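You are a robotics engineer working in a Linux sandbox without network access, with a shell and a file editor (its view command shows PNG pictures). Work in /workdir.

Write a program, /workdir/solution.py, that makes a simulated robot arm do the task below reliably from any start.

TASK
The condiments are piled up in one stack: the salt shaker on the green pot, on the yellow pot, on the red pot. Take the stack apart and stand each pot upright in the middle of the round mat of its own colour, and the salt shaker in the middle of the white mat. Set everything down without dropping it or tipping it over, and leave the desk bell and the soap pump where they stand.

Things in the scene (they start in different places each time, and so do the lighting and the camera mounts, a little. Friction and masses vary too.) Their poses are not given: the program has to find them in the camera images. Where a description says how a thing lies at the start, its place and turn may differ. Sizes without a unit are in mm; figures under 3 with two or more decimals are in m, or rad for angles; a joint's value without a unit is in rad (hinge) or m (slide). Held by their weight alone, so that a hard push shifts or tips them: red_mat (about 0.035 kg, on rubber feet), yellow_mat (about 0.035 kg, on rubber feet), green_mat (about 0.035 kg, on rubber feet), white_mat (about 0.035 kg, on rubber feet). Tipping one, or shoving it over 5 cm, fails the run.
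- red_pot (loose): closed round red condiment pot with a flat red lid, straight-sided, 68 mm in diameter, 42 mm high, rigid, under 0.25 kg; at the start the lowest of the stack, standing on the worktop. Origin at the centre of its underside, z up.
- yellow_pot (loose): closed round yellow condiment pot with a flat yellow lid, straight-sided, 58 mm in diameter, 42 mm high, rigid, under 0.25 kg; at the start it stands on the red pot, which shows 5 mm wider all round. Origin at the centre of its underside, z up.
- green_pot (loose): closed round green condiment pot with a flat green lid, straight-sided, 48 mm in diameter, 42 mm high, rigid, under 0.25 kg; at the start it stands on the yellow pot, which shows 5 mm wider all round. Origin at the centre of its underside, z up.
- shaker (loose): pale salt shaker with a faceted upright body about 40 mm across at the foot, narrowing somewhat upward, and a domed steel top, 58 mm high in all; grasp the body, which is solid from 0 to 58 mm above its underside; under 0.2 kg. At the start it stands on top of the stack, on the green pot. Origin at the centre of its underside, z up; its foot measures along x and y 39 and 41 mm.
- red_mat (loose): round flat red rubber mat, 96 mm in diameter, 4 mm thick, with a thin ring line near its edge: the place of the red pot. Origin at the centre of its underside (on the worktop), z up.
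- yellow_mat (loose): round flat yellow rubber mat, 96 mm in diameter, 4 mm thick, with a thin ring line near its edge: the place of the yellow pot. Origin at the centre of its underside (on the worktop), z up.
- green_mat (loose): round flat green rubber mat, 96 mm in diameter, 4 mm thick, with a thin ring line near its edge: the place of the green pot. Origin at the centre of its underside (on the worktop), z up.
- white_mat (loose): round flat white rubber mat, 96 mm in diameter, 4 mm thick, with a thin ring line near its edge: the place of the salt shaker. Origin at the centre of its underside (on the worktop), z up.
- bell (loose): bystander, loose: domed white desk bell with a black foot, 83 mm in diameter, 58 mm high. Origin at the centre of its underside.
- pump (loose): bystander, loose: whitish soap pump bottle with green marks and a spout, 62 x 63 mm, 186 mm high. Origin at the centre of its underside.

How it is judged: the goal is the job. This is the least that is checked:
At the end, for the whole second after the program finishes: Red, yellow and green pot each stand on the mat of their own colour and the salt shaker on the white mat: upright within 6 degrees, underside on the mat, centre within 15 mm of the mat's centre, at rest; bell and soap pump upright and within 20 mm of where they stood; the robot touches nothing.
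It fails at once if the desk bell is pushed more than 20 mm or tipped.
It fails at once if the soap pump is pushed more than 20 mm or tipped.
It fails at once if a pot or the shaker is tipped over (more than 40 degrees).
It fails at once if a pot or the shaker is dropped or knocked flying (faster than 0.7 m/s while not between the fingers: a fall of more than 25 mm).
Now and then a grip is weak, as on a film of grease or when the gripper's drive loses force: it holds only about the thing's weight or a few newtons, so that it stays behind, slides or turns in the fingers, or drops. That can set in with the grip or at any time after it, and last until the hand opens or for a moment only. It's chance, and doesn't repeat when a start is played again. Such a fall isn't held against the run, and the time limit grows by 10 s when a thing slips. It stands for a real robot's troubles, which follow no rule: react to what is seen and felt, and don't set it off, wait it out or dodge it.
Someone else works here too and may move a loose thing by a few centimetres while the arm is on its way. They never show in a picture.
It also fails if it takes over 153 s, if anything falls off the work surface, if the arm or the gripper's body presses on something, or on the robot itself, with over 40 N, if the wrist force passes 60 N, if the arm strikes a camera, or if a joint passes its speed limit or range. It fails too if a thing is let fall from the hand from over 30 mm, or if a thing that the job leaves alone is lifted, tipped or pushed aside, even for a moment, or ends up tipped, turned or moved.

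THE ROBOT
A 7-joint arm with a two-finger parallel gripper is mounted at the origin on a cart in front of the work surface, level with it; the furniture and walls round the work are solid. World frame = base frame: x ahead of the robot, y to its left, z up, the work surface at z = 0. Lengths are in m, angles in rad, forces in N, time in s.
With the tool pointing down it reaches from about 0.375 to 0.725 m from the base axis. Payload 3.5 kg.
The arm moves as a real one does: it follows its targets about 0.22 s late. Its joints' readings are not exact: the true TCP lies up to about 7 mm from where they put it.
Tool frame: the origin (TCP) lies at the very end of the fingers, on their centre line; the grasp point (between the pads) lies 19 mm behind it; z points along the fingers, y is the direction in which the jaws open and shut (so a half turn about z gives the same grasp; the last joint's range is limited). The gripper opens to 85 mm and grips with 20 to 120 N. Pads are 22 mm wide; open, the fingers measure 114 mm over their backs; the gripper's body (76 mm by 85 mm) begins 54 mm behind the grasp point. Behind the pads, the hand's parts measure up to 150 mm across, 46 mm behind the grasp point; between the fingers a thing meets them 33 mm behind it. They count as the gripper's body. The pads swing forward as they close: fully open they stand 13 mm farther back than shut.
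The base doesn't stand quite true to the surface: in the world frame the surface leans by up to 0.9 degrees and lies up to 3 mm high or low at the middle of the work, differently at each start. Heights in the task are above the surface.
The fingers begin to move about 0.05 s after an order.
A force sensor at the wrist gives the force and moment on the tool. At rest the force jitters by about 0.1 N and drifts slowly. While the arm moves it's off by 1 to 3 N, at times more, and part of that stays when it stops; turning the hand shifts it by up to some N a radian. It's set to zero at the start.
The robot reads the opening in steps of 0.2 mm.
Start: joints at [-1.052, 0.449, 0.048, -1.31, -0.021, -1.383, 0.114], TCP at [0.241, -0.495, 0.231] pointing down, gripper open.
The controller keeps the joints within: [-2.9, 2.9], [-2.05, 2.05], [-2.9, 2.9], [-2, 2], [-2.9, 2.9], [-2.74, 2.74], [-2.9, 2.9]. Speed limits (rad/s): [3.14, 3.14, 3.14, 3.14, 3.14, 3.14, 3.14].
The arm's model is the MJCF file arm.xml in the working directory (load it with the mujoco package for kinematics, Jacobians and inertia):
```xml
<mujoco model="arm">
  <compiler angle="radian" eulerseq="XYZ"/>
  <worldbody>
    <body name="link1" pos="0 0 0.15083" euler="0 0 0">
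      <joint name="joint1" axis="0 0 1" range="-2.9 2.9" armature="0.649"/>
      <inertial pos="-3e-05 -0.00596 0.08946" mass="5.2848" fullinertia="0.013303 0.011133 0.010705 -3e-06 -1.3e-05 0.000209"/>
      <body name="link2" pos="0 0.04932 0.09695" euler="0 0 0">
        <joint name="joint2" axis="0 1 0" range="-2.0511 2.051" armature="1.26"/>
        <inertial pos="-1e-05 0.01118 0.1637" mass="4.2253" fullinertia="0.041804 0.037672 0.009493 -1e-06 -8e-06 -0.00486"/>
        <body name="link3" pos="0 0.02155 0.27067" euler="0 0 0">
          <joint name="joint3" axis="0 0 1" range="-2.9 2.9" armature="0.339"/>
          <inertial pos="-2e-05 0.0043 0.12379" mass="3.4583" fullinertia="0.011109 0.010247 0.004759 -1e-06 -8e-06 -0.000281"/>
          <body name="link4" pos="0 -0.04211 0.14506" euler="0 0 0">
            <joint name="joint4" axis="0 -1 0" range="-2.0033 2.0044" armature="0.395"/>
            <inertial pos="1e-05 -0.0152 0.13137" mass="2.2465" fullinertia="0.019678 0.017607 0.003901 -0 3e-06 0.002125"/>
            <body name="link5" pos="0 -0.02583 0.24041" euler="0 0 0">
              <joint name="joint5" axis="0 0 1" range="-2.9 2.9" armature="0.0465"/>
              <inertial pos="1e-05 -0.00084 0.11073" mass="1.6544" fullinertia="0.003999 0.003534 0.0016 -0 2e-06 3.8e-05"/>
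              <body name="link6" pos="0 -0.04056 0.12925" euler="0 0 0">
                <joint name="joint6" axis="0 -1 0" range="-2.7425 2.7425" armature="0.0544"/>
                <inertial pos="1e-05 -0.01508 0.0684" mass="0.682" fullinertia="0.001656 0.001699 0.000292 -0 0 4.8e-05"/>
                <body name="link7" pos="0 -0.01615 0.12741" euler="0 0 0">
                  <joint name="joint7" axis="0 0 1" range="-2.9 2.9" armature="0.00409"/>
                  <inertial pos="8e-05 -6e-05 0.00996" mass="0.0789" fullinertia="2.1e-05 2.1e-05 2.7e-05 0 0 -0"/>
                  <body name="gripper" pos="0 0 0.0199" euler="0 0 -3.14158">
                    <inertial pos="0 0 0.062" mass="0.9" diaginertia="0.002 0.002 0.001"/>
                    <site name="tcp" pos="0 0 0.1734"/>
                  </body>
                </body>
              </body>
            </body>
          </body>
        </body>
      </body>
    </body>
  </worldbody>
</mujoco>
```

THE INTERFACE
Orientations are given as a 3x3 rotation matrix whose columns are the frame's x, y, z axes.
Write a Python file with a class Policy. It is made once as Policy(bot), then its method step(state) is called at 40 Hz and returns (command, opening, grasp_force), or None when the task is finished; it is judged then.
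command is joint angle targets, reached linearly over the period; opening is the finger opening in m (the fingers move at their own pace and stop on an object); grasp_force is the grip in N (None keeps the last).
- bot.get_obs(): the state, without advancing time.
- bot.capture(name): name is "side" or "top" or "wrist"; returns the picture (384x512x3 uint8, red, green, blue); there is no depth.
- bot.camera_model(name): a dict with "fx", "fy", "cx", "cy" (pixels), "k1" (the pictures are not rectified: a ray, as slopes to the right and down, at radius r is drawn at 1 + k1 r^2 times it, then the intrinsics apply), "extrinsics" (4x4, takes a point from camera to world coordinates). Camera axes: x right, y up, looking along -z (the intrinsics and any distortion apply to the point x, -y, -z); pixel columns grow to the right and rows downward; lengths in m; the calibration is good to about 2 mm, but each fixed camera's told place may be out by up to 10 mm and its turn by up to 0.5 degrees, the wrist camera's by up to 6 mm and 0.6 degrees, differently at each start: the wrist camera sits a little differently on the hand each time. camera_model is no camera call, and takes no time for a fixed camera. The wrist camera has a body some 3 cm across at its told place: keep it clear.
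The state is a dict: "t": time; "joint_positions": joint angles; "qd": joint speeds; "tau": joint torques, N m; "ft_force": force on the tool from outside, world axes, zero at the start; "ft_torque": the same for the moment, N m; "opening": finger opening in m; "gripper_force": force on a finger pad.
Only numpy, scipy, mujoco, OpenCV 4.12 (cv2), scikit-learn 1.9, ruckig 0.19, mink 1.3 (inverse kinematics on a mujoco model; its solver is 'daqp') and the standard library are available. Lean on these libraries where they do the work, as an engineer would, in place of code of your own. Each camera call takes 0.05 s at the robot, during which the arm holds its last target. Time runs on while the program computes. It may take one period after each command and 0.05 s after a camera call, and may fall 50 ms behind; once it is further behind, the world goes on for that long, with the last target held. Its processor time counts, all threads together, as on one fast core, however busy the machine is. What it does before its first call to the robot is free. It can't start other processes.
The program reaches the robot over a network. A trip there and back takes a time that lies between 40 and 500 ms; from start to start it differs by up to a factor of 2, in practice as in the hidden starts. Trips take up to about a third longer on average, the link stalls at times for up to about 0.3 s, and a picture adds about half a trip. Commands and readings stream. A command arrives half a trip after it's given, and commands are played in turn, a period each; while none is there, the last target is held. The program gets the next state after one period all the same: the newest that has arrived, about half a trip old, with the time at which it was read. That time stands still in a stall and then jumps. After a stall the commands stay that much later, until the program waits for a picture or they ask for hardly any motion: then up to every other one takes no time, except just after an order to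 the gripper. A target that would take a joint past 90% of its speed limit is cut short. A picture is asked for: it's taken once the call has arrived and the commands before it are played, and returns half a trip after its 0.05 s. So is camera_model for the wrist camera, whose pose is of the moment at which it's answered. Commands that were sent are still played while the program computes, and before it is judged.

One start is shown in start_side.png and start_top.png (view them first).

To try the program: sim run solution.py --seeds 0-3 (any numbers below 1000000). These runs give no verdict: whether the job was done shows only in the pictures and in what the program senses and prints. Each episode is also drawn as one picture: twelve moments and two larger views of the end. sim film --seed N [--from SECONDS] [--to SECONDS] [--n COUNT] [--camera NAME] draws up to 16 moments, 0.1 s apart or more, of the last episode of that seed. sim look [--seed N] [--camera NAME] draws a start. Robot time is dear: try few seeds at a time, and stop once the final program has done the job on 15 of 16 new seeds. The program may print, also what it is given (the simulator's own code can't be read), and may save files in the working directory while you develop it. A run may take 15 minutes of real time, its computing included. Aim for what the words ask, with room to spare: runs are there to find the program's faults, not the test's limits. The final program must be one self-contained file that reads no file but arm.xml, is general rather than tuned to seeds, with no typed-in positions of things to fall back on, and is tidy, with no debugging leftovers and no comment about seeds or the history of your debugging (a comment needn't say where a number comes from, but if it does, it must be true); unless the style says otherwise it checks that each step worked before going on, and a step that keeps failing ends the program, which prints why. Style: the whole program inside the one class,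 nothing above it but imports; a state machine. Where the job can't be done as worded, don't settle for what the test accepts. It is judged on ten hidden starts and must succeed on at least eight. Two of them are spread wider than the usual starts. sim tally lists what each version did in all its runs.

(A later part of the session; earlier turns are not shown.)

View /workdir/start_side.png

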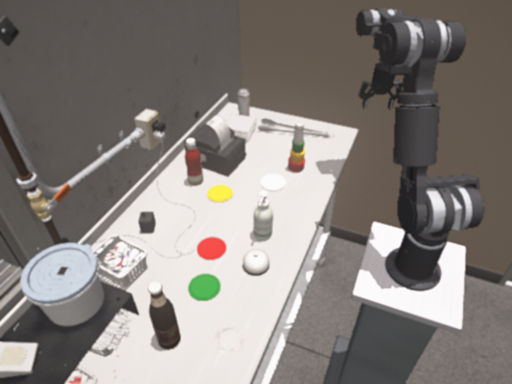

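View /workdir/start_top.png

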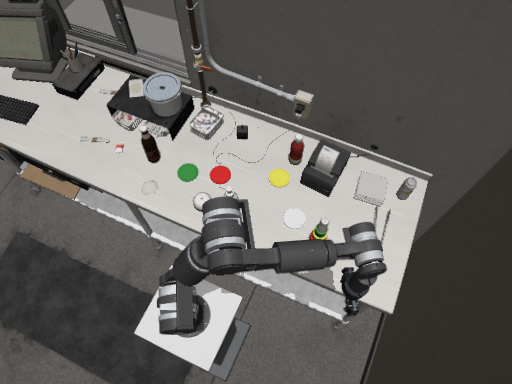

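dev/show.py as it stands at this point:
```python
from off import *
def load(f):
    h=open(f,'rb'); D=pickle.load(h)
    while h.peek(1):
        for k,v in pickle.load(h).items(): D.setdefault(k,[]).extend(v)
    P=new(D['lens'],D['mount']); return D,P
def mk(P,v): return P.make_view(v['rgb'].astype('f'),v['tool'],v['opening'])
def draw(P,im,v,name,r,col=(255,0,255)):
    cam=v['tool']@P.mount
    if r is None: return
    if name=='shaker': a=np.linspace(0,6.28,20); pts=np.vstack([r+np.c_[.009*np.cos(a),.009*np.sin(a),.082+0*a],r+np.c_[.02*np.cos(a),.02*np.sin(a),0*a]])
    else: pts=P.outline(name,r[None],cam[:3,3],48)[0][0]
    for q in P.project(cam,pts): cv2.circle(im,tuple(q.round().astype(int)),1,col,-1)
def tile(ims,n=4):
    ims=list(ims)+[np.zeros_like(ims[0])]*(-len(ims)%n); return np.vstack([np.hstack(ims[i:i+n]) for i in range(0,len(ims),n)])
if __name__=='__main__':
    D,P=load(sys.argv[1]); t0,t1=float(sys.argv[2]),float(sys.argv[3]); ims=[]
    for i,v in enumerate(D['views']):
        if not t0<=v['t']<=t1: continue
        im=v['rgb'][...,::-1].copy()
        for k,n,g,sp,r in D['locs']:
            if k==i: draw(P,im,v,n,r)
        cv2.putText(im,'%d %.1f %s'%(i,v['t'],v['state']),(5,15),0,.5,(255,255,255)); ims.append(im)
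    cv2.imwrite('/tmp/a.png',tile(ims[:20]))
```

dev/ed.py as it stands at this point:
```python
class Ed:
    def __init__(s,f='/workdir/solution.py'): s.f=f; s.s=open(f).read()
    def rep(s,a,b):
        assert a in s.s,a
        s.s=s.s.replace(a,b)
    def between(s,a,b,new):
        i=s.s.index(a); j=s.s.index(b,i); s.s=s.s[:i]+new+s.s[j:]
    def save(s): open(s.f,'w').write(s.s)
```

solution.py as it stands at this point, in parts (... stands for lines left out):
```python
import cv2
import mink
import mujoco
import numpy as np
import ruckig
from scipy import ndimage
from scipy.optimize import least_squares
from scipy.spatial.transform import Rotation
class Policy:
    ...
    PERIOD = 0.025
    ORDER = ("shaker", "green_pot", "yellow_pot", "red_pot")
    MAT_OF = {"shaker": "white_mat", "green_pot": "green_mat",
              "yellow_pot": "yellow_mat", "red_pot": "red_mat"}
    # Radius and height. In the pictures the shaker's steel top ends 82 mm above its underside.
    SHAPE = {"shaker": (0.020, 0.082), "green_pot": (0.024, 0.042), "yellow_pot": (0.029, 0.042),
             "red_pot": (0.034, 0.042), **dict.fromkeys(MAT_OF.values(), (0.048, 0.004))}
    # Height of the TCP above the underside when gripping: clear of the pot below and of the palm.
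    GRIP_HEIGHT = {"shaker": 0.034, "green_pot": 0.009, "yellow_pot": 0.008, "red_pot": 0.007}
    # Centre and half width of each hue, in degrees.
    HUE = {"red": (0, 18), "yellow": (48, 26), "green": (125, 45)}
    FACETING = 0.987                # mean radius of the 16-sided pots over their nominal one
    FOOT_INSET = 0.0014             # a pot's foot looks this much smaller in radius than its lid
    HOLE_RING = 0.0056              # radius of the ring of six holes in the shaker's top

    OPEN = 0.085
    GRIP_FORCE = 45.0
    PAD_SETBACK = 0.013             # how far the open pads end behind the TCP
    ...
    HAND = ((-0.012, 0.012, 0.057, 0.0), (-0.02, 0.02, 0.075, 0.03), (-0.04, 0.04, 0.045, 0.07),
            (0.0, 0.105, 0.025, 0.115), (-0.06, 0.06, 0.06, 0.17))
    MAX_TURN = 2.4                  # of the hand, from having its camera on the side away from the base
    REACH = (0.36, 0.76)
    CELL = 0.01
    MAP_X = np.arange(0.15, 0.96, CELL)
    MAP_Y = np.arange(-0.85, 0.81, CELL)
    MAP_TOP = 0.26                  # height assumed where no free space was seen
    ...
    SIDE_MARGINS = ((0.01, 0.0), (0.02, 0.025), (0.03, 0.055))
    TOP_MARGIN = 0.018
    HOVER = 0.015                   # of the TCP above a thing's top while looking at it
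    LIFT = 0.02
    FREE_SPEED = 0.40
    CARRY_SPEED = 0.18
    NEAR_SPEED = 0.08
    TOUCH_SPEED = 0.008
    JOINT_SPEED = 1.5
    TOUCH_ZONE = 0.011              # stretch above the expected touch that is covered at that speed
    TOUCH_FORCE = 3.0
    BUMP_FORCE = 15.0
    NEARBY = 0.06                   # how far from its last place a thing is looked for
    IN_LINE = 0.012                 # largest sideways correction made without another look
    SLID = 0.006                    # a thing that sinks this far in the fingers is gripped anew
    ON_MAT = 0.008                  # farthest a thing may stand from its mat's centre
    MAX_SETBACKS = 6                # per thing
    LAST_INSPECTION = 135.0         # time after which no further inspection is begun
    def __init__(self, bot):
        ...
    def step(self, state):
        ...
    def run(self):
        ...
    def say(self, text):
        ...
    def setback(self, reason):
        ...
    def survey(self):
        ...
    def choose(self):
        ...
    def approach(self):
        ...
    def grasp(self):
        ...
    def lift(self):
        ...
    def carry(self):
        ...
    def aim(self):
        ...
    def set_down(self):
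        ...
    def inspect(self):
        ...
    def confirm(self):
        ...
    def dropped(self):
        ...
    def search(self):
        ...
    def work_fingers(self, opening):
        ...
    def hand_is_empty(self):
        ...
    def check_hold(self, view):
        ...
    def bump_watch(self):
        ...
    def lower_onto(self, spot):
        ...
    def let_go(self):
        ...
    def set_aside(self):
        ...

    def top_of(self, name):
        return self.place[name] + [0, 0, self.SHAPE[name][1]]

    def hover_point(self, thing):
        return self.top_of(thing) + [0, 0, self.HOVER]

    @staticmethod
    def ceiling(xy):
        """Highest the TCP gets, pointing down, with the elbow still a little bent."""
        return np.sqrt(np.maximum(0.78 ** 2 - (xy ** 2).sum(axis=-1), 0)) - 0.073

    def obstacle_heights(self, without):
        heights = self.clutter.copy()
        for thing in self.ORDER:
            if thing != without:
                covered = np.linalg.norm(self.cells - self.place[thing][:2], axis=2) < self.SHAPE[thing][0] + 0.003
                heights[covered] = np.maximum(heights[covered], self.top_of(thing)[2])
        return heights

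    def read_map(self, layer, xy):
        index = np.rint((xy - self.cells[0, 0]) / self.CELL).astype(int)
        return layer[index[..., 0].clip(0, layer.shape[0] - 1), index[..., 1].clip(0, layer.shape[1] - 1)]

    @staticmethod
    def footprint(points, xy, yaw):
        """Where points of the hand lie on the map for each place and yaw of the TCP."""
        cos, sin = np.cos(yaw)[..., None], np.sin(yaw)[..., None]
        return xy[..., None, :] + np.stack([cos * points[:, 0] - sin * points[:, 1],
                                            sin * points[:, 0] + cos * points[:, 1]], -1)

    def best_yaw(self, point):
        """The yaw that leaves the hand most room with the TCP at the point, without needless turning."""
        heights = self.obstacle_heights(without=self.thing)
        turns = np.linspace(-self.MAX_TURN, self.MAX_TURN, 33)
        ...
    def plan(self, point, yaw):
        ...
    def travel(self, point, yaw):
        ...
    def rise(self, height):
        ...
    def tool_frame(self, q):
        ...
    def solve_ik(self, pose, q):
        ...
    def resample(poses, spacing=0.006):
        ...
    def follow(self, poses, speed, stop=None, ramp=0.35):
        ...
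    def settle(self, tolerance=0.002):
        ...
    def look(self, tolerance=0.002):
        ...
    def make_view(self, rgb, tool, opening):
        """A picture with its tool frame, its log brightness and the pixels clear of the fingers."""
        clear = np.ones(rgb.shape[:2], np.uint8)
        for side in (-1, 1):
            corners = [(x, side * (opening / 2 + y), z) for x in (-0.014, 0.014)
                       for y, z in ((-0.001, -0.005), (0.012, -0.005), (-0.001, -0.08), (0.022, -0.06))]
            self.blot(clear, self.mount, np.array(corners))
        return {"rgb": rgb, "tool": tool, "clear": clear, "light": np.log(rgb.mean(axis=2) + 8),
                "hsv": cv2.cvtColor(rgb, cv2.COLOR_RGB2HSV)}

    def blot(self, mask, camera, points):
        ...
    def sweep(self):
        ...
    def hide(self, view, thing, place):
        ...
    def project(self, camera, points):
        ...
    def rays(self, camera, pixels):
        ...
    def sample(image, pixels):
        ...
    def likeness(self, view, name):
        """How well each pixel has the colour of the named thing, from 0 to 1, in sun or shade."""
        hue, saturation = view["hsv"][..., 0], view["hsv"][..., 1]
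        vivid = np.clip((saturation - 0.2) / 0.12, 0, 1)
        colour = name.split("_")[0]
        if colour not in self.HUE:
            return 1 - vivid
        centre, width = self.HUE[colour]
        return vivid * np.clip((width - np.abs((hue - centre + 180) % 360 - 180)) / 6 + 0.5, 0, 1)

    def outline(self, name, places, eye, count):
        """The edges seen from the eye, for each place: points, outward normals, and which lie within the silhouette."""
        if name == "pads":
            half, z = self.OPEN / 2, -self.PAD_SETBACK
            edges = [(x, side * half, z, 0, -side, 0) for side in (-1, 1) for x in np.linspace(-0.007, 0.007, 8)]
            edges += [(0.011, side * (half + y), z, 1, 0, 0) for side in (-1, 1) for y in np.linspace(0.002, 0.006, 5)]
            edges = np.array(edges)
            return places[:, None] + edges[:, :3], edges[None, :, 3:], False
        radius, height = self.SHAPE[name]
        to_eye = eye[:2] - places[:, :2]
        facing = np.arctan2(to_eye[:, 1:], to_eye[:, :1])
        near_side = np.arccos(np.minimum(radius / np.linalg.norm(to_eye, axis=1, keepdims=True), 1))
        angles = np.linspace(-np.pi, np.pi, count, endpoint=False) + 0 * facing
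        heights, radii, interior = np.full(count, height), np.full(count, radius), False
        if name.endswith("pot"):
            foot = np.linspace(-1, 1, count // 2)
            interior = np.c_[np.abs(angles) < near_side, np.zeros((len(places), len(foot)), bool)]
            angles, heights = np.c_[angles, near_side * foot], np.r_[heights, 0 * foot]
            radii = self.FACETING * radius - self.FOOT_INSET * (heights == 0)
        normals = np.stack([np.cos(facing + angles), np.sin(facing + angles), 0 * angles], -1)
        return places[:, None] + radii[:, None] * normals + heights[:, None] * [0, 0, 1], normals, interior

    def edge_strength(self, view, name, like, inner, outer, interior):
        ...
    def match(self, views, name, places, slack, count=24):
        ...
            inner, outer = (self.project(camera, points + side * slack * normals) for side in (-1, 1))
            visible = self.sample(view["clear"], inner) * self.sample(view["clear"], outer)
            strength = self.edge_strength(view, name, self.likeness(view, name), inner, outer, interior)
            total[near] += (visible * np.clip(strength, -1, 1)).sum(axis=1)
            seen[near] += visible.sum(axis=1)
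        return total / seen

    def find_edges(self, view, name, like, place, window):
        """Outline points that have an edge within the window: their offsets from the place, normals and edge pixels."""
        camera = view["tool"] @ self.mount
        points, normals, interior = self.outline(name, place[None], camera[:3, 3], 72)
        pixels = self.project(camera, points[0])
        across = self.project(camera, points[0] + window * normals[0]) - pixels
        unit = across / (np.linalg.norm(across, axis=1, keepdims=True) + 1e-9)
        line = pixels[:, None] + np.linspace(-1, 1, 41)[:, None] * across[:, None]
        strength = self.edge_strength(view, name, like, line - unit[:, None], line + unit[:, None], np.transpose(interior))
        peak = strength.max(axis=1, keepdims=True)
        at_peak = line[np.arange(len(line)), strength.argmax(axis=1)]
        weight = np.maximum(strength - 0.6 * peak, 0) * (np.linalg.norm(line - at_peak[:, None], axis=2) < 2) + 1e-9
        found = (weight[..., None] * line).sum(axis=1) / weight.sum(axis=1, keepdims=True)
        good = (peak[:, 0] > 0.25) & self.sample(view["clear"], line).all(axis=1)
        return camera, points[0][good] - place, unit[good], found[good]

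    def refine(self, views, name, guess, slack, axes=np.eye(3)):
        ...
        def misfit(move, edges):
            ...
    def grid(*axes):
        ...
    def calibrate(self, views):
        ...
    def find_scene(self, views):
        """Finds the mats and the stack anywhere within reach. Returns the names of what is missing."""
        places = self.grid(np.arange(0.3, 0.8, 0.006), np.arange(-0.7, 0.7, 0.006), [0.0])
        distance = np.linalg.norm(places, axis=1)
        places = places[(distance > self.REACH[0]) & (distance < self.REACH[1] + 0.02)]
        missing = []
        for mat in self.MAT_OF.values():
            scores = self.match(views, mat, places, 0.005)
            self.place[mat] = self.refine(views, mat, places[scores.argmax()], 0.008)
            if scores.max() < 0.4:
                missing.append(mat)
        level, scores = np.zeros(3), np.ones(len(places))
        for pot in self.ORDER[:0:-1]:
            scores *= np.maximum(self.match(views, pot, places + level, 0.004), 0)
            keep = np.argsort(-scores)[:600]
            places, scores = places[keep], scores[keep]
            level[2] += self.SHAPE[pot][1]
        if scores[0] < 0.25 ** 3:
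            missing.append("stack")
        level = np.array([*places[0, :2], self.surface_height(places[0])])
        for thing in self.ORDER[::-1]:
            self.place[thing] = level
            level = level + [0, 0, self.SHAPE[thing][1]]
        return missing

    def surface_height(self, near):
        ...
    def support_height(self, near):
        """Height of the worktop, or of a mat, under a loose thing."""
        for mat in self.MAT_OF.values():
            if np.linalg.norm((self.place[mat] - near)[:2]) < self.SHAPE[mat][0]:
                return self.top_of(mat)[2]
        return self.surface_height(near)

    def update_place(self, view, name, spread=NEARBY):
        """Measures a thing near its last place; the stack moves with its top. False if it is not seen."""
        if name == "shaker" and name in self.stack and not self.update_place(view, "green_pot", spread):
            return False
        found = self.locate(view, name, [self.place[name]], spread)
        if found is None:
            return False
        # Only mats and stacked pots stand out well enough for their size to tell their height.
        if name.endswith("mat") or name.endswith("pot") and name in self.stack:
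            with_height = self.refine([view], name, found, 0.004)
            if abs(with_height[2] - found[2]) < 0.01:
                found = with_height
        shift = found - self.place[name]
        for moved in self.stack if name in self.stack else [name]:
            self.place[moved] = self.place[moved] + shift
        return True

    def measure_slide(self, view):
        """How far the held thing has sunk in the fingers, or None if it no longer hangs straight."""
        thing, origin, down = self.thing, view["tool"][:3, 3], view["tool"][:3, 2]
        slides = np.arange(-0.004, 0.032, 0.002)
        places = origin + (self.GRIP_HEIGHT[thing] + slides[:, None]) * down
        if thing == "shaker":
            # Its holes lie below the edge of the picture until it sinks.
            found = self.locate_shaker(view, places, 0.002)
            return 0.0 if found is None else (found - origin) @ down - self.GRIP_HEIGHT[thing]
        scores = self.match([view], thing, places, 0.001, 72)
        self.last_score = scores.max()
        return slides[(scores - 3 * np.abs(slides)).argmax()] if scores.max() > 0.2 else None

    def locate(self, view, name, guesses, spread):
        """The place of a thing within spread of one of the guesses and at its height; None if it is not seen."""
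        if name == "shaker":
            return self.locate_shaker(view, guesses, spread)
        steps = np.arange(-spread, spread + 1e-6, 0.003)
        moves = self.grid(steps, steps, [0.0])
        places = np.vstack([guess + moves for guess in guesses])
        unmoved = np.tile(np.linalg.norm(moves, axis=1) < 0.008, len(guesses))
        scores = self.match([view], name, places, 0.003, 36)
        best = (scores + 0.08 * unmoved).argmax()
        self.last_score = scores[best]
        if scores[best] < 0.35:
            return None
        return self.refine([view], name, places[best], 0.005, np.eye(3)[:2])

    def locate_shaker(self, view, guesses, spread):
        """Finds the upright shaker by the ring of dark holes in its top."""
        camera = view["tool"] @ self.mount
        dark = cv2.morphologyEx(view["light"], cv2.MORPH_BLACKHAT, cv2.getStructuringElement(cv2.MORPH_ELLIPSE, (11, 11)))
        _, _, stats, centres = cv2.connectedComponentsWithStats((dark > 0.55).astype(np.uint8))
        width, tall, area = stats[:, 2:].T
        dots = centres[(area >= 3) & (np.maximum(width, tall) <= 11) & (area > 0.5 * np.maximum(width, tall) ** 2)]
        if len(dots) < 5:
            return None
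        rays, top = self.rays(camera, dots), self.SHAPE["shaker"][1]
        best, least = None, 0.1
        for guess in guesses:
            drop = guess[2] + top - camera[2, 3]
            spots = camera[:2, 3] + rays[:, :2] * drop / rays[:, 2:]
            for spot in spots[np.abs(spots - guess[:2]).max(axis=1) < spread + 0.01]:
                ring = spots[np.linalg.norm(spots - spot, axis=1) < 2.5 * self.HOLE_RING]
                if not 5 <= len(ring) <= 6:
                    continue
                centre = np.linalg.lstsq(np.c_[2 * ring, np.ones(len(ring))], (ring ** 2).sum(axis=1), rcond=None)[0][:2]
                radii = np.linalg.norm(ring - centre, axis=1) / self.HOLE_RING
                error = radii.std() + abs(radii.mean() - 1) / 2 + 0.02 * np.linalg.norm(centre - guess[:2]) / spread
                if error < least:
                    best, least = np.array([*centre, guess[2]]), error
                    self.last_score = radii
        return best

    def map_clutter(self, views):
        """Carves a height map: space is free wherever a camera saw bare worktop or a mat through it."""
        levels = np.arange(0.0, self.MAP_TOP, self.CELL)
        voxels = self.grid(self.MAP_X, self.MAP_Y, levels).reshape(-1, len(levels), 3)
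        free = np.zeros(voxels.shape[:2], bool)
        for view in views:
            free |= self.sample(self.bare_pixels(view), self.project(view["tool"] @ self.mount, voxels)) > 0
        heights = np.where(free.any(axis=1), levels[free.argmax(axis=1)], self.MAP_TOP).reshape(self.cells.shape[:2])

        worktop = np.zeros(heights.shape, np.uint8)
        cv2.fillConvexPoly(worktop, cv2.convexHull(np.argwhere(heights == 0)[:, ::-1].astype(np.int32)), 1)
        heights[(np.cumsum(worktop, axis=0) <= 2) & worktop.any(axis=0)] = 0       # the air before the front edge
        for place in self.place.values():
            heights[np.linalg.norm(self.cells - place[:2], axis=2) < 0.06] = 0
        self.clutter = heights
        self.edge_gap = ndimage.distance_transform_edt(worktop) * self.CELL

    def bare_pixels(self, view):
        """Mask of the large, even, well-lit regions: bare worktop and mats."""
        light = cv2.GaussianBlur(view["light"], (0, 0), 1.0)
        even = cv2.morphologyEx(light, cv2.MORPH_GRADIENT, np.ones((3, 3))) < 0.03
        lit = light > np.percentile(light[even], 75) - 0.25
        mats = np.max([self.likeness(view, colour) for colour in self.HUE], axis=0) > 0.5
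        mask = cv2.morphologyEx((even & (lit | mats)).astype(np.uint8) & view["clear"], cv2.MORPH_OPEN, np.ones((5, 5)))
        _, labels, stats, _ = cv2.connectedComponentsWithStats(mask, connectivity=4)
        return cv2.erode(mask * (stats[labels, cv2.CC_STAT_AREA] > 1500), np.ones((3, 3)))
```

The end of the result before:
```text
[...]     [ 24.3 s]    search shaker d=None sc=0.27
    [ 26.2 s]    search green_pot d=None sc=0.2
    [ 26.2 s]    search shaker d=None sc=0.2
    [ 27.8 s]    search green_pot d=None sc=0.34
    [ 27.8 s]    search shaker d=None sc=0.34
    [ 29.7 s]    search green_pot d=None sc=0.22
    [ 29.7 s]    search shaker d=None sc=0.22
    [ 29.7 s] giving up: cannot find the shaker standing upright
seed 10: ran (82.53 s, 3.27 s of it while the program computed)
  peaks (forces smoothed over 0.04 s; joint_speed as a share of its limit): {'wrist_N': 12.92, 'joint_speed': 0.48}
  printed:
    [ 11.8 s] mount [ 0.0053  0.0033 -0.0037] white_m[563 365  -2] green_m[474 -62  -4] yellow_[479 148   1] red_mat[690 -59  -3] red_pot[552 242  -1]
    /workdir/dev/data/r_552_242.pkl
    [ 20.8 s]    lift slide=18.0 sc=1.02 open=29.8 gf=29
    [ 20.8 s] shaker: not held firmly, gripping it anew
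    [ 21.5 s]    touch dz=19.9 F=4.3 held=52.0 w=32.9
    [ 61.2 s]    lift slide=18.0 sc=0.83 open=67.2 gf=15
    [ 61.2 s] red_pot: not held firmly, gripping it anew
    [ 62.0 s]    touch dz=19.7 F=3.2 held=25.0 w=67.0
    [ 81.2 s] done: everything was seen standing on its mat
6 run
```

```bash
cd /workdir; python dev/show.py dev/data/r_468_-99.pkl 10 24; cat > dev/white.py <<'E'
from show import *
for f in sorted(glob.glob('dev/data/r_*')+glob.glob('dev/old/r_*')):
    D,P=load(f); out=[]
    for k,n,g,sp,r in D['locs']:
        v=D['views'][k]
        if n=='white_mat' and r is not None:
            V=mk(P,v); P.hide(V,'shaker',v['tool'][:3,3]-[0,0,.034] if v['state']=='aim' else r+[0,0,.004])
            st=np.arange(-.06,.06,.003); pl=r+P.grid(st,st,[0.]); s=P.match([V],n,pl,.003,36); d=np.linalg.norm(pl-r,axis=1)
            out.append('%s %.2f/%.2f'%(v['state'],s[d<.006].max(),s[d>.01].max()))
    P.mount=D['mount']; vs=[mk(P,v) for v in D['views'][:9]]
    pl=P.grid(np.arange(.3,.8,.006),np.arange(-.7,.7,.006),[0.]); d=np.linalg.norm(pl,axis=1); pl=pl[(d>.36)&(d<.78)]
    for n in ('white_mat','red_mat','yellow_mat'):
        s=P.match(vs,n,pl,.005); d=np.linalg.norm(pl-pl[s.argmax()],axis=1); out.append('%s %.2f/%.2f'%(n[:3],s.max(),s[d>.03].max()))
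    print(f[9:],out)
E
python dev/white.py
```

View /tmp/a.png

```text
r_444_-9.pkl ['aim 0.76/0.33', 'confirm 0.70/0.30', 'confirm 0.82/0.40', 'whi 0.81/0.37', 'red 0.81/0.21', 'yel 0.80/0.16']
r_468_-99.pkl ['whi 0.75/0.38', 'red 0.80/0.15', 'yel 0.92/0.12']
r_522_-69.pkl ['aim 0.82/0.30', 'confirm 0.82/0.25', 'confirm 0.82/0.30', 'whi 0.94/0.34', 'red 0.84/0.18', 'yel 0.83/0.12']
r_528_-141.pkl ['aim 0.69/0.33', 'confirm 0.71/0.33', 'confirm 0.69/0.40', 'whi 0.63/0.36', 'red 0.82/0.16', 'yel 0.81/0.12']
r_534_32.pkl ['aim 0.82/0.44', 'confirm 0.82/0.41', 'confirm 0.79/0.32', 'whi 0.85/0.35', 'red 0.79/0.18', 'yel 0.80/0.12']
r_552_242.pkl ['aim 0.76/0.39', 'confirm 0.80/0.33', 'confirm 0.82/0.29', 'whi 0.94/0.42', 'red 0.86/0.24', 'yel 0.86/0.17']
r_630_-357.pkl ['aim 0.77/0.34', 'confirm 0.64/0.28', 'confirm 0.70/0.36', 'whi 0.83/0.33', 'red 0.86/0.28', 'yel 0.83/0.18']
r_636_14.pkl ['aim 0.69/0.28', 'confirm 0.76/0.28', 'confirm 0.72/0.31', 'whi 0.72/0.39', 'red 0.81/0.21', 'yel 0.77/0.16']
r_684_-117.pkl ['aim 0.62/0.33', 'confirm 0.76/0.28', 'confirm 0.76/0.34', 'whi 0.95/0.39', 'red 0.83/0.27', 'yel 0.91/0.14']
_534_146.pkl ['aim 0.81/0.40', 'confirm 0.76/0.39', 'confirm 0.76/0.41', 'whi 0.81/0.37', 'red 0.91/0.17', 'yel 0.88/0.14']
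_534_38.pkl ['aim 0.82/0.43', 'confirm 0.82/0.40', 'whi 0.85/0.35', 'red 0.79/0.18', 'yel 0.80/0.12']
_636_254.pkl ['aim 0.54/0.36', 'confirm 0.62/0.25', 'confirm 0.64/0.31', 'whi 0.86/0.35', 'red 0.91/0.25', 'yel 0.91/0.15']
```

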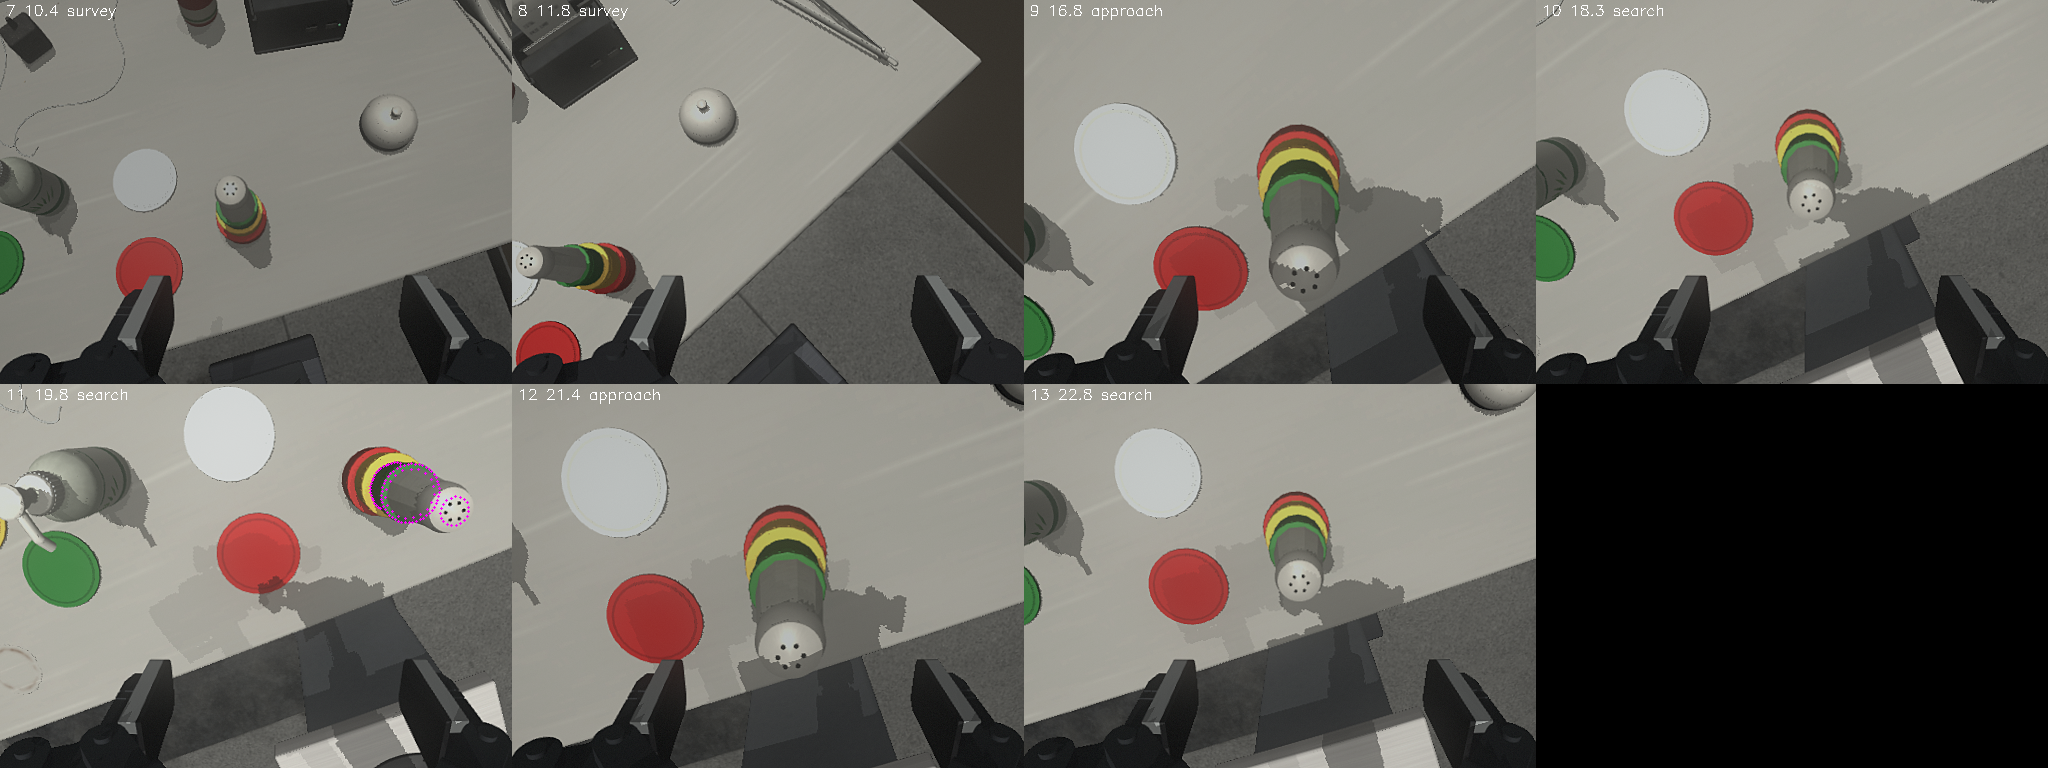

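```bash
cd /workdir/dev; python - <<'E'
from ed import Ed
e=Ed()
e.between("    # Centre and half width of each hue","    FACETING",'''    # Centre and half width of each colour's hue, in degrees, and its least saturation.
    COLOURS = {"red": (0, 18, 0.28), "yellow": (48, 26, 0.36), "green": (125, 45, 0.19)}
''')
e.between('''        hue, saturation = view["hsv"]''','    def outline(','''        hue, saturation = view["hsv"][..., 0], view["hsv"][..., 1]
        colour = name.split("_")[0]
        if colour not in self.COLOURS:
            return np.clip((0.3 - saturation) / 0.1 + 0.5, 0, 1)
        centre, width, least = self.COLOURS[colour]
        off_hue = np.abs((hue - centre + 180) % 360 - 180)
        return np.clip((saturation - least) / 0.1 + 0.5, 0, 1) * np.clip((width - off_hue) / 6 + 0.5, 0, 1)

''')
e.rep("for colour in self.HUE","for colour in self.COLOURS")
e.rep('''        return {"rgb": rgb, "tool": tool, "clear": clear, "light": np.log(rgb.mean(axis=2) + 8),
                "hsv": cv2.cvtColor(rgb, cv2.COLOR_RGB2HSV)}''','''        # Haze lifts the darkest parts, the black fingers, and would dull every colour and contrast.
        haze = max(float(np.percentile(rgb[::4, ::4].mean(axis=2), 1)) - 20, 0)
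        crisp = np.maximum(rgb - haze, 0)
        return {"rgb": rgb, "tool": tool, "clear": clear, "light": np.log(crisp.mean(axis=2) + 8),
                "hsv": cv2.cvtColor(crisp, cv2.COLOR_RGB2HSV)}''')
e.between("    def update_place(","    def measure_slide(",'''    def update_place(self, view, name, spread=NEARBY):
        """Measures a thing near its last place; the stack moves with its top. False if it is not seen."""
        found = self.locate(view, name, [self.place[name]], spread)
        if found is None:
            return False
        # Only mats and stacked pots stand out well enough for their size to tell their height.
        if name == "shaker" and name in self.stack:
            pot_height = np.array([0, 0, self.SHAPE["green_pot"][1]])
            found[2] = (self.with_height(view, "green_pot", found - pot_height) + pot_height)[2]
            found = self.locate(view, name, [found], 0.01)
        elif name.endswith("mat") or name in self.stack:
            found = self.with_height(view, name, found)
        if found is None:
            return False
        shift = found - self.place[name]
        for moved in self.stack if name in self.stack else [name]:
            self.place[moved] = self.place[moved] + shift
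        return True

    def with_height(self, view, name, place):
        """The place refitted with its height left free, unless that height is not believable."""
        refitted = self.refine([view], name, place, 0.005)
        return refitted if abs(refitted[2] - place[2]) < 0.01 else place

''')
e.between("    def locate_shaker(","    def map_clutter(",'''    def locate_shaker(self, view, guesses, spread):
        """Finds the upright shaker by the hexagon of dark holes in its top."""
        camera = view["tool"] @ self.mount
        dark = cv2.morphologyEx(view["light"], cv2.MORPH_BLACKHAT, cv2.getStructuringElement(cv2.MORPH_ELLIPSE, (11, 11)))
        dots = np.empty((0, 2))
        for depth in (0.4, 0.7):
            _, _, stats, centres = cv2.connectedComponentsWithStats((dark > depth).astype(np.uint8))
            size, area = stats[:, 2:4].max(axis=1), stats[:, 4]
            dots = np.vstack([dots, centres[(area >= 3) & (size <= 11) & (area > 0.5 * size ** 2)]])
        if len(dots) == 0:
            return None
        rays, corners = self.rays(camera, dots), np.exp(1j * np.pi / 3 * np.arange(6))
        best, least = None, 0.2
        for guess in guesses:
            # The dots as complex numbers in the plane of the top, from the guess, in ring radii.
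            drop = guess[2] + self.SHAPE["shaker"][1] - camera[2, 3]
            spots = (camera[:2, 3] + rays[:, :2] * drop / rays[:, 2:] - guess[:2]) @ [1, 1j] / self.HOLE_RING
            reach = spread / self.HOLE_RING
            spots = spots[np.abs(spots) < 1.5 * reach + 2]
            for first, second in np.argwhere(np.abs(np.abs(spots - spots[:, None]) - 1) < 0.15):
                centre = spots[first] + (spots[second] - spots[first]) * corners[1]
                gaps = np.abs((centre + (spots[first] - centre) * corners)[:, None] - spots)
                hit = gaps.min(axis=1) < 0.25
                if hit.sum() < 4:
                    continue
                holes = spots[gaps.argmin(axis=1)[hit]]
                centre, arm = np.linalg.lstsq(np.c_[np.ones(len(holes)), corners[hit]], holes, rcond=None)[0]
                error = (np.abs(centre + arm * corners[hit] - holes).mean() + abs(abs(arm) - 1) / 2
                         + 0.04 * (6 - len(holes)) + 0.02 * abs(centre) / reach)
                if error < least:
                    best, least = guess + self.HOLE_RING * np.array([centre.real, centre.imag, 0]), error
                    self.last_score = 1 - error
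        return best

''')
e.rep("if scores[best] < 0.35:","if scores[best] < self.least_match(name):")
e.rep("if scores.max() < 0.4:\n                missing","if scores.max() < self.least_match(mat):\n                missing")
e.rep('''    def find_edges(''','''    @staticmethod
    def least_match(name):
        """Share of its outline that a thing must show; shadows can mimic more of the white mat's than of the others'."""
        return 0.45 if name == "white_mat" else 0.35

    def find_edges(''')
e.save()
E
cd ..; cat > dev/replay.py <<'E'
from show import *
import collections
S=collections.defaultdict(list)
for f in sorted(glob.glob('dev/data/r_*')):
    D,P=load(f); vs=[mk(P,v) for v in D['views'][:9]]
    P.mount=D['mount0'].copy(); P.calibrate(vs); miss=P.find_scene(vs); P.map_clutter(vs)
    print(f[9:],miss,'dmount %.1f'%(np.abs(P.mount-D['mount']).max()*1e3),'dplace %.1f'%(1e3*max(np.abs(P.place[k]-D['place0'][k]).max() for k in P.place)),'dmap',(np.abs(P.clutter-D['clutter'])>.03).sum(),
      'black',[int(np.percentile(v['rgb'].mean(2),1)) for v in D['views'][8:14]],'stack',[P.match(vs,n,P.place[n][None],.004)[0].round(2) for n in P.ORDER[1:]])
    z0=P.place['shaker'].copy(); ok=P.update_place(mk(P,D['views'][9]),'shaker'); print('    first',ok,((P.place['shaker']-z0)*1e3).round(1),P.last_score)
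    for k,n,g,sp,r in D['locs']:
        v=D['views'][k]; V=mk(P,v)
        if r is None or n!=v['thing']: continue
        g=P.locate(V,n,[r+[.02,.01,0]],.06); S[v['state'],n].append((round(float(P.last_score),2),-1 if g is None else round(1e3*np.linalg.norm(g-r),1)))
    for v in D['views']:
        if v['state'] in('lift','aim'):
            P.thing=v['thing']; P.last_score=0; s=P.measure_slide(mk(P,v)); S['slide',P.thing].append((round(float(P.last_score),2),round(s*1e3)))
for k,v in S.items(): print(k,'min score',min(a for a,b in v if a),[float(b) for a,b in v])
E
python dev/replay.py
```

```text
r_444_-9.pkl [] dmount 0.0 dplace 0.8 dmap 0 black [22, 26, 28, 32, 28, 29] stack [np.float64(0.41), np.float64(0.4), np.float64(0.37)]
    first True [-5.1  1.4 -1.9] 0.988720248092752
r_468_-99.pkl [] dmount 0.0 dplace 1.0 dmap 1 black [22, 18, 21, 23, 18, 21] stack [np.float64(0.31), np.float64(0.36), np.float64(0.35)]
    first True [-3.7  4.7  2.6] 0.9863930567279149
r_522_-69.pkl [] dmount 0.0 dplace 0.4 dmap 4 black [14, 14, 16, 12, 11, 14] stack [np.float64(0.4), np.float64(0.38), np.float64(0.37)]
    first True [ 0.5  1.3 -2.3] 0.9874730032047748
r_528_-141.pkl [] dmount 0.0 dplace 1.0 dmap 4 black [16, 15, 17, 16, 18, 16] stack [np.float64(0.35), np.float64(0.4), np.float64(0.3)]
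    first True [ 0.9 -0.4 -1.9] 0.9871584944051236
r_534_32.pkl [] dmount 0.0 dplace 1.2 dmap 1 black [22, 20, 22, 21, 20, 22] stack [np.float64(0.26), np.float64(0.4), np.float64(0.35)]
    first True [ 2.3  3.2 -0.7] 0.9915077132769026
r_552_242.pkl [] dmount 0.0 dplace 0.8 dmap 9 black [21, 17, 18, 17, 19, 17] stack [np.float64(0.4), np.float64(0.48), np.float64(0.49)]
    first True [ 1.6 -0.7 -2.3] 0.9846444914783758
r_630_-357.pkl [] dmount 0.0 dplace 0.8 dmap 1 black [16, 14, 18, 17, 15, 16] stack [np.float64(0.48), np.float64(0.57), np.float64(0.55)]
    first True [-2.7  1.8 -5.9] 0.9881349817390059
r_636_14.pkl [] dmount 0.0 dplace 1.0 dmap 3 black [22, 17, 22, 17, 21, 21] stack [np.float64(0.31), np.float64(0.42), np.float64(0.37)]
    first True [-0.9  4.1 -3. ] 0.9883454290541143
r_684_-117.pkl [] dmount 0.0 dplace 2.2 dmap 1 black [16, 16, 21, 18, 15, 19] stack [np.float64(0.49), np.float64(0.53), np.float64(0.55)]
    first True [-1.3  7.3 -5.9] 0.9778438658539298
('approach', 'shaker') min score 0.98 [0.0, 0.0, 0.0, 0.0, 0.0, 0.0, 0.0, 0.1, 0.1, 0.0, 0.0, 0.0]
('confirm', 'shaker') min score 0.98 [0.0, 0.1, 0.1, 0.0, 0.0, 0.1, 0.0, 0.1, 0.1, 0.1, 0.1, 0.0, 0.1, 0.2, 0.1, 0.0]
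('approach', 'green_pot') min score 0.77 [0.0, 0.0, 0.0, 0.0, 0.0, 0.0, 0.1, 0.1]
('confirm', 'green_pot') min score 0.67 [0.0, 0.0, 0.0, 0.0, 0.0, 0.0, 0.0, 0.0, 0.0, 0.0, 0.0, 0.0, 0.0, 0.0, 0.0, 0.0]
('approach', 'yellow_pot') min score 0.66 [0.1, 0.1, 0.0, 0.0, 0.0, 0.0, 0.0, 0.0, 0.1, 0.0]
('confirm', 'yellow_pot') min score 0.74 [0.0, 0.0, 0.0, 0.1, 0.0, 0.0, 0.1, 0.1, 0.0, 0.0, 0.0, 0.0, 0.0, 0.0, 0.1, 0.1]
('approach', 'red_pot') min score 0.81 [0.0, 0.0, 0.0, 0.0, 0.0, 0.0, 0.0, 0.0, 0.0, 0.0]
('confirm', 'red_pot') min score 0.77 [0.0, 0.0, 0.0, 0.0, 0.0, 0.0, 0.0, 0.0]
('slide', 'shaker') min score 0.9 [0.0, 0.0, 0.0, 0.0, 16.0, 18.0, -2.0, -2.0, -2.0, -2.0, 18.0, -2.0, -2.0, -2.0, -2.0, 18.0, -2.0, -2.0, -2.0, -2.0]
('slide', 'green_pot') min score 0.71 [0.0, 0.0, -2.0, -2.0, 0.0, 0.0, -2.0, -2.0, 0.0, 0.0, 0.0, 0.0, -2.0, 0.0, 0.0, 0.0]
('slide', 'yellow_pot') min score 0.68 [0.0, 0.0, 18.0, 0.0, 0.0, 0.0, 0.0, 0.0, 0.0, 0.0, 0.0, 18.0, 0.0, 0.0, 0.0, 0.0, 0.0, 0.0]
('slide', 'red_pot') min score 0.69 [20.0, 0.0, 0.0, 0.0, 0.0, 0.0, 0.0, 0.0, 0.0, 2.0, 18.0, 0.0, 2.0, 0.0, 0.0, 0.0, 8.0, 2.0, 2.0, 2.0]
('search', 'shaker') min score 0.97 [0.1]
```

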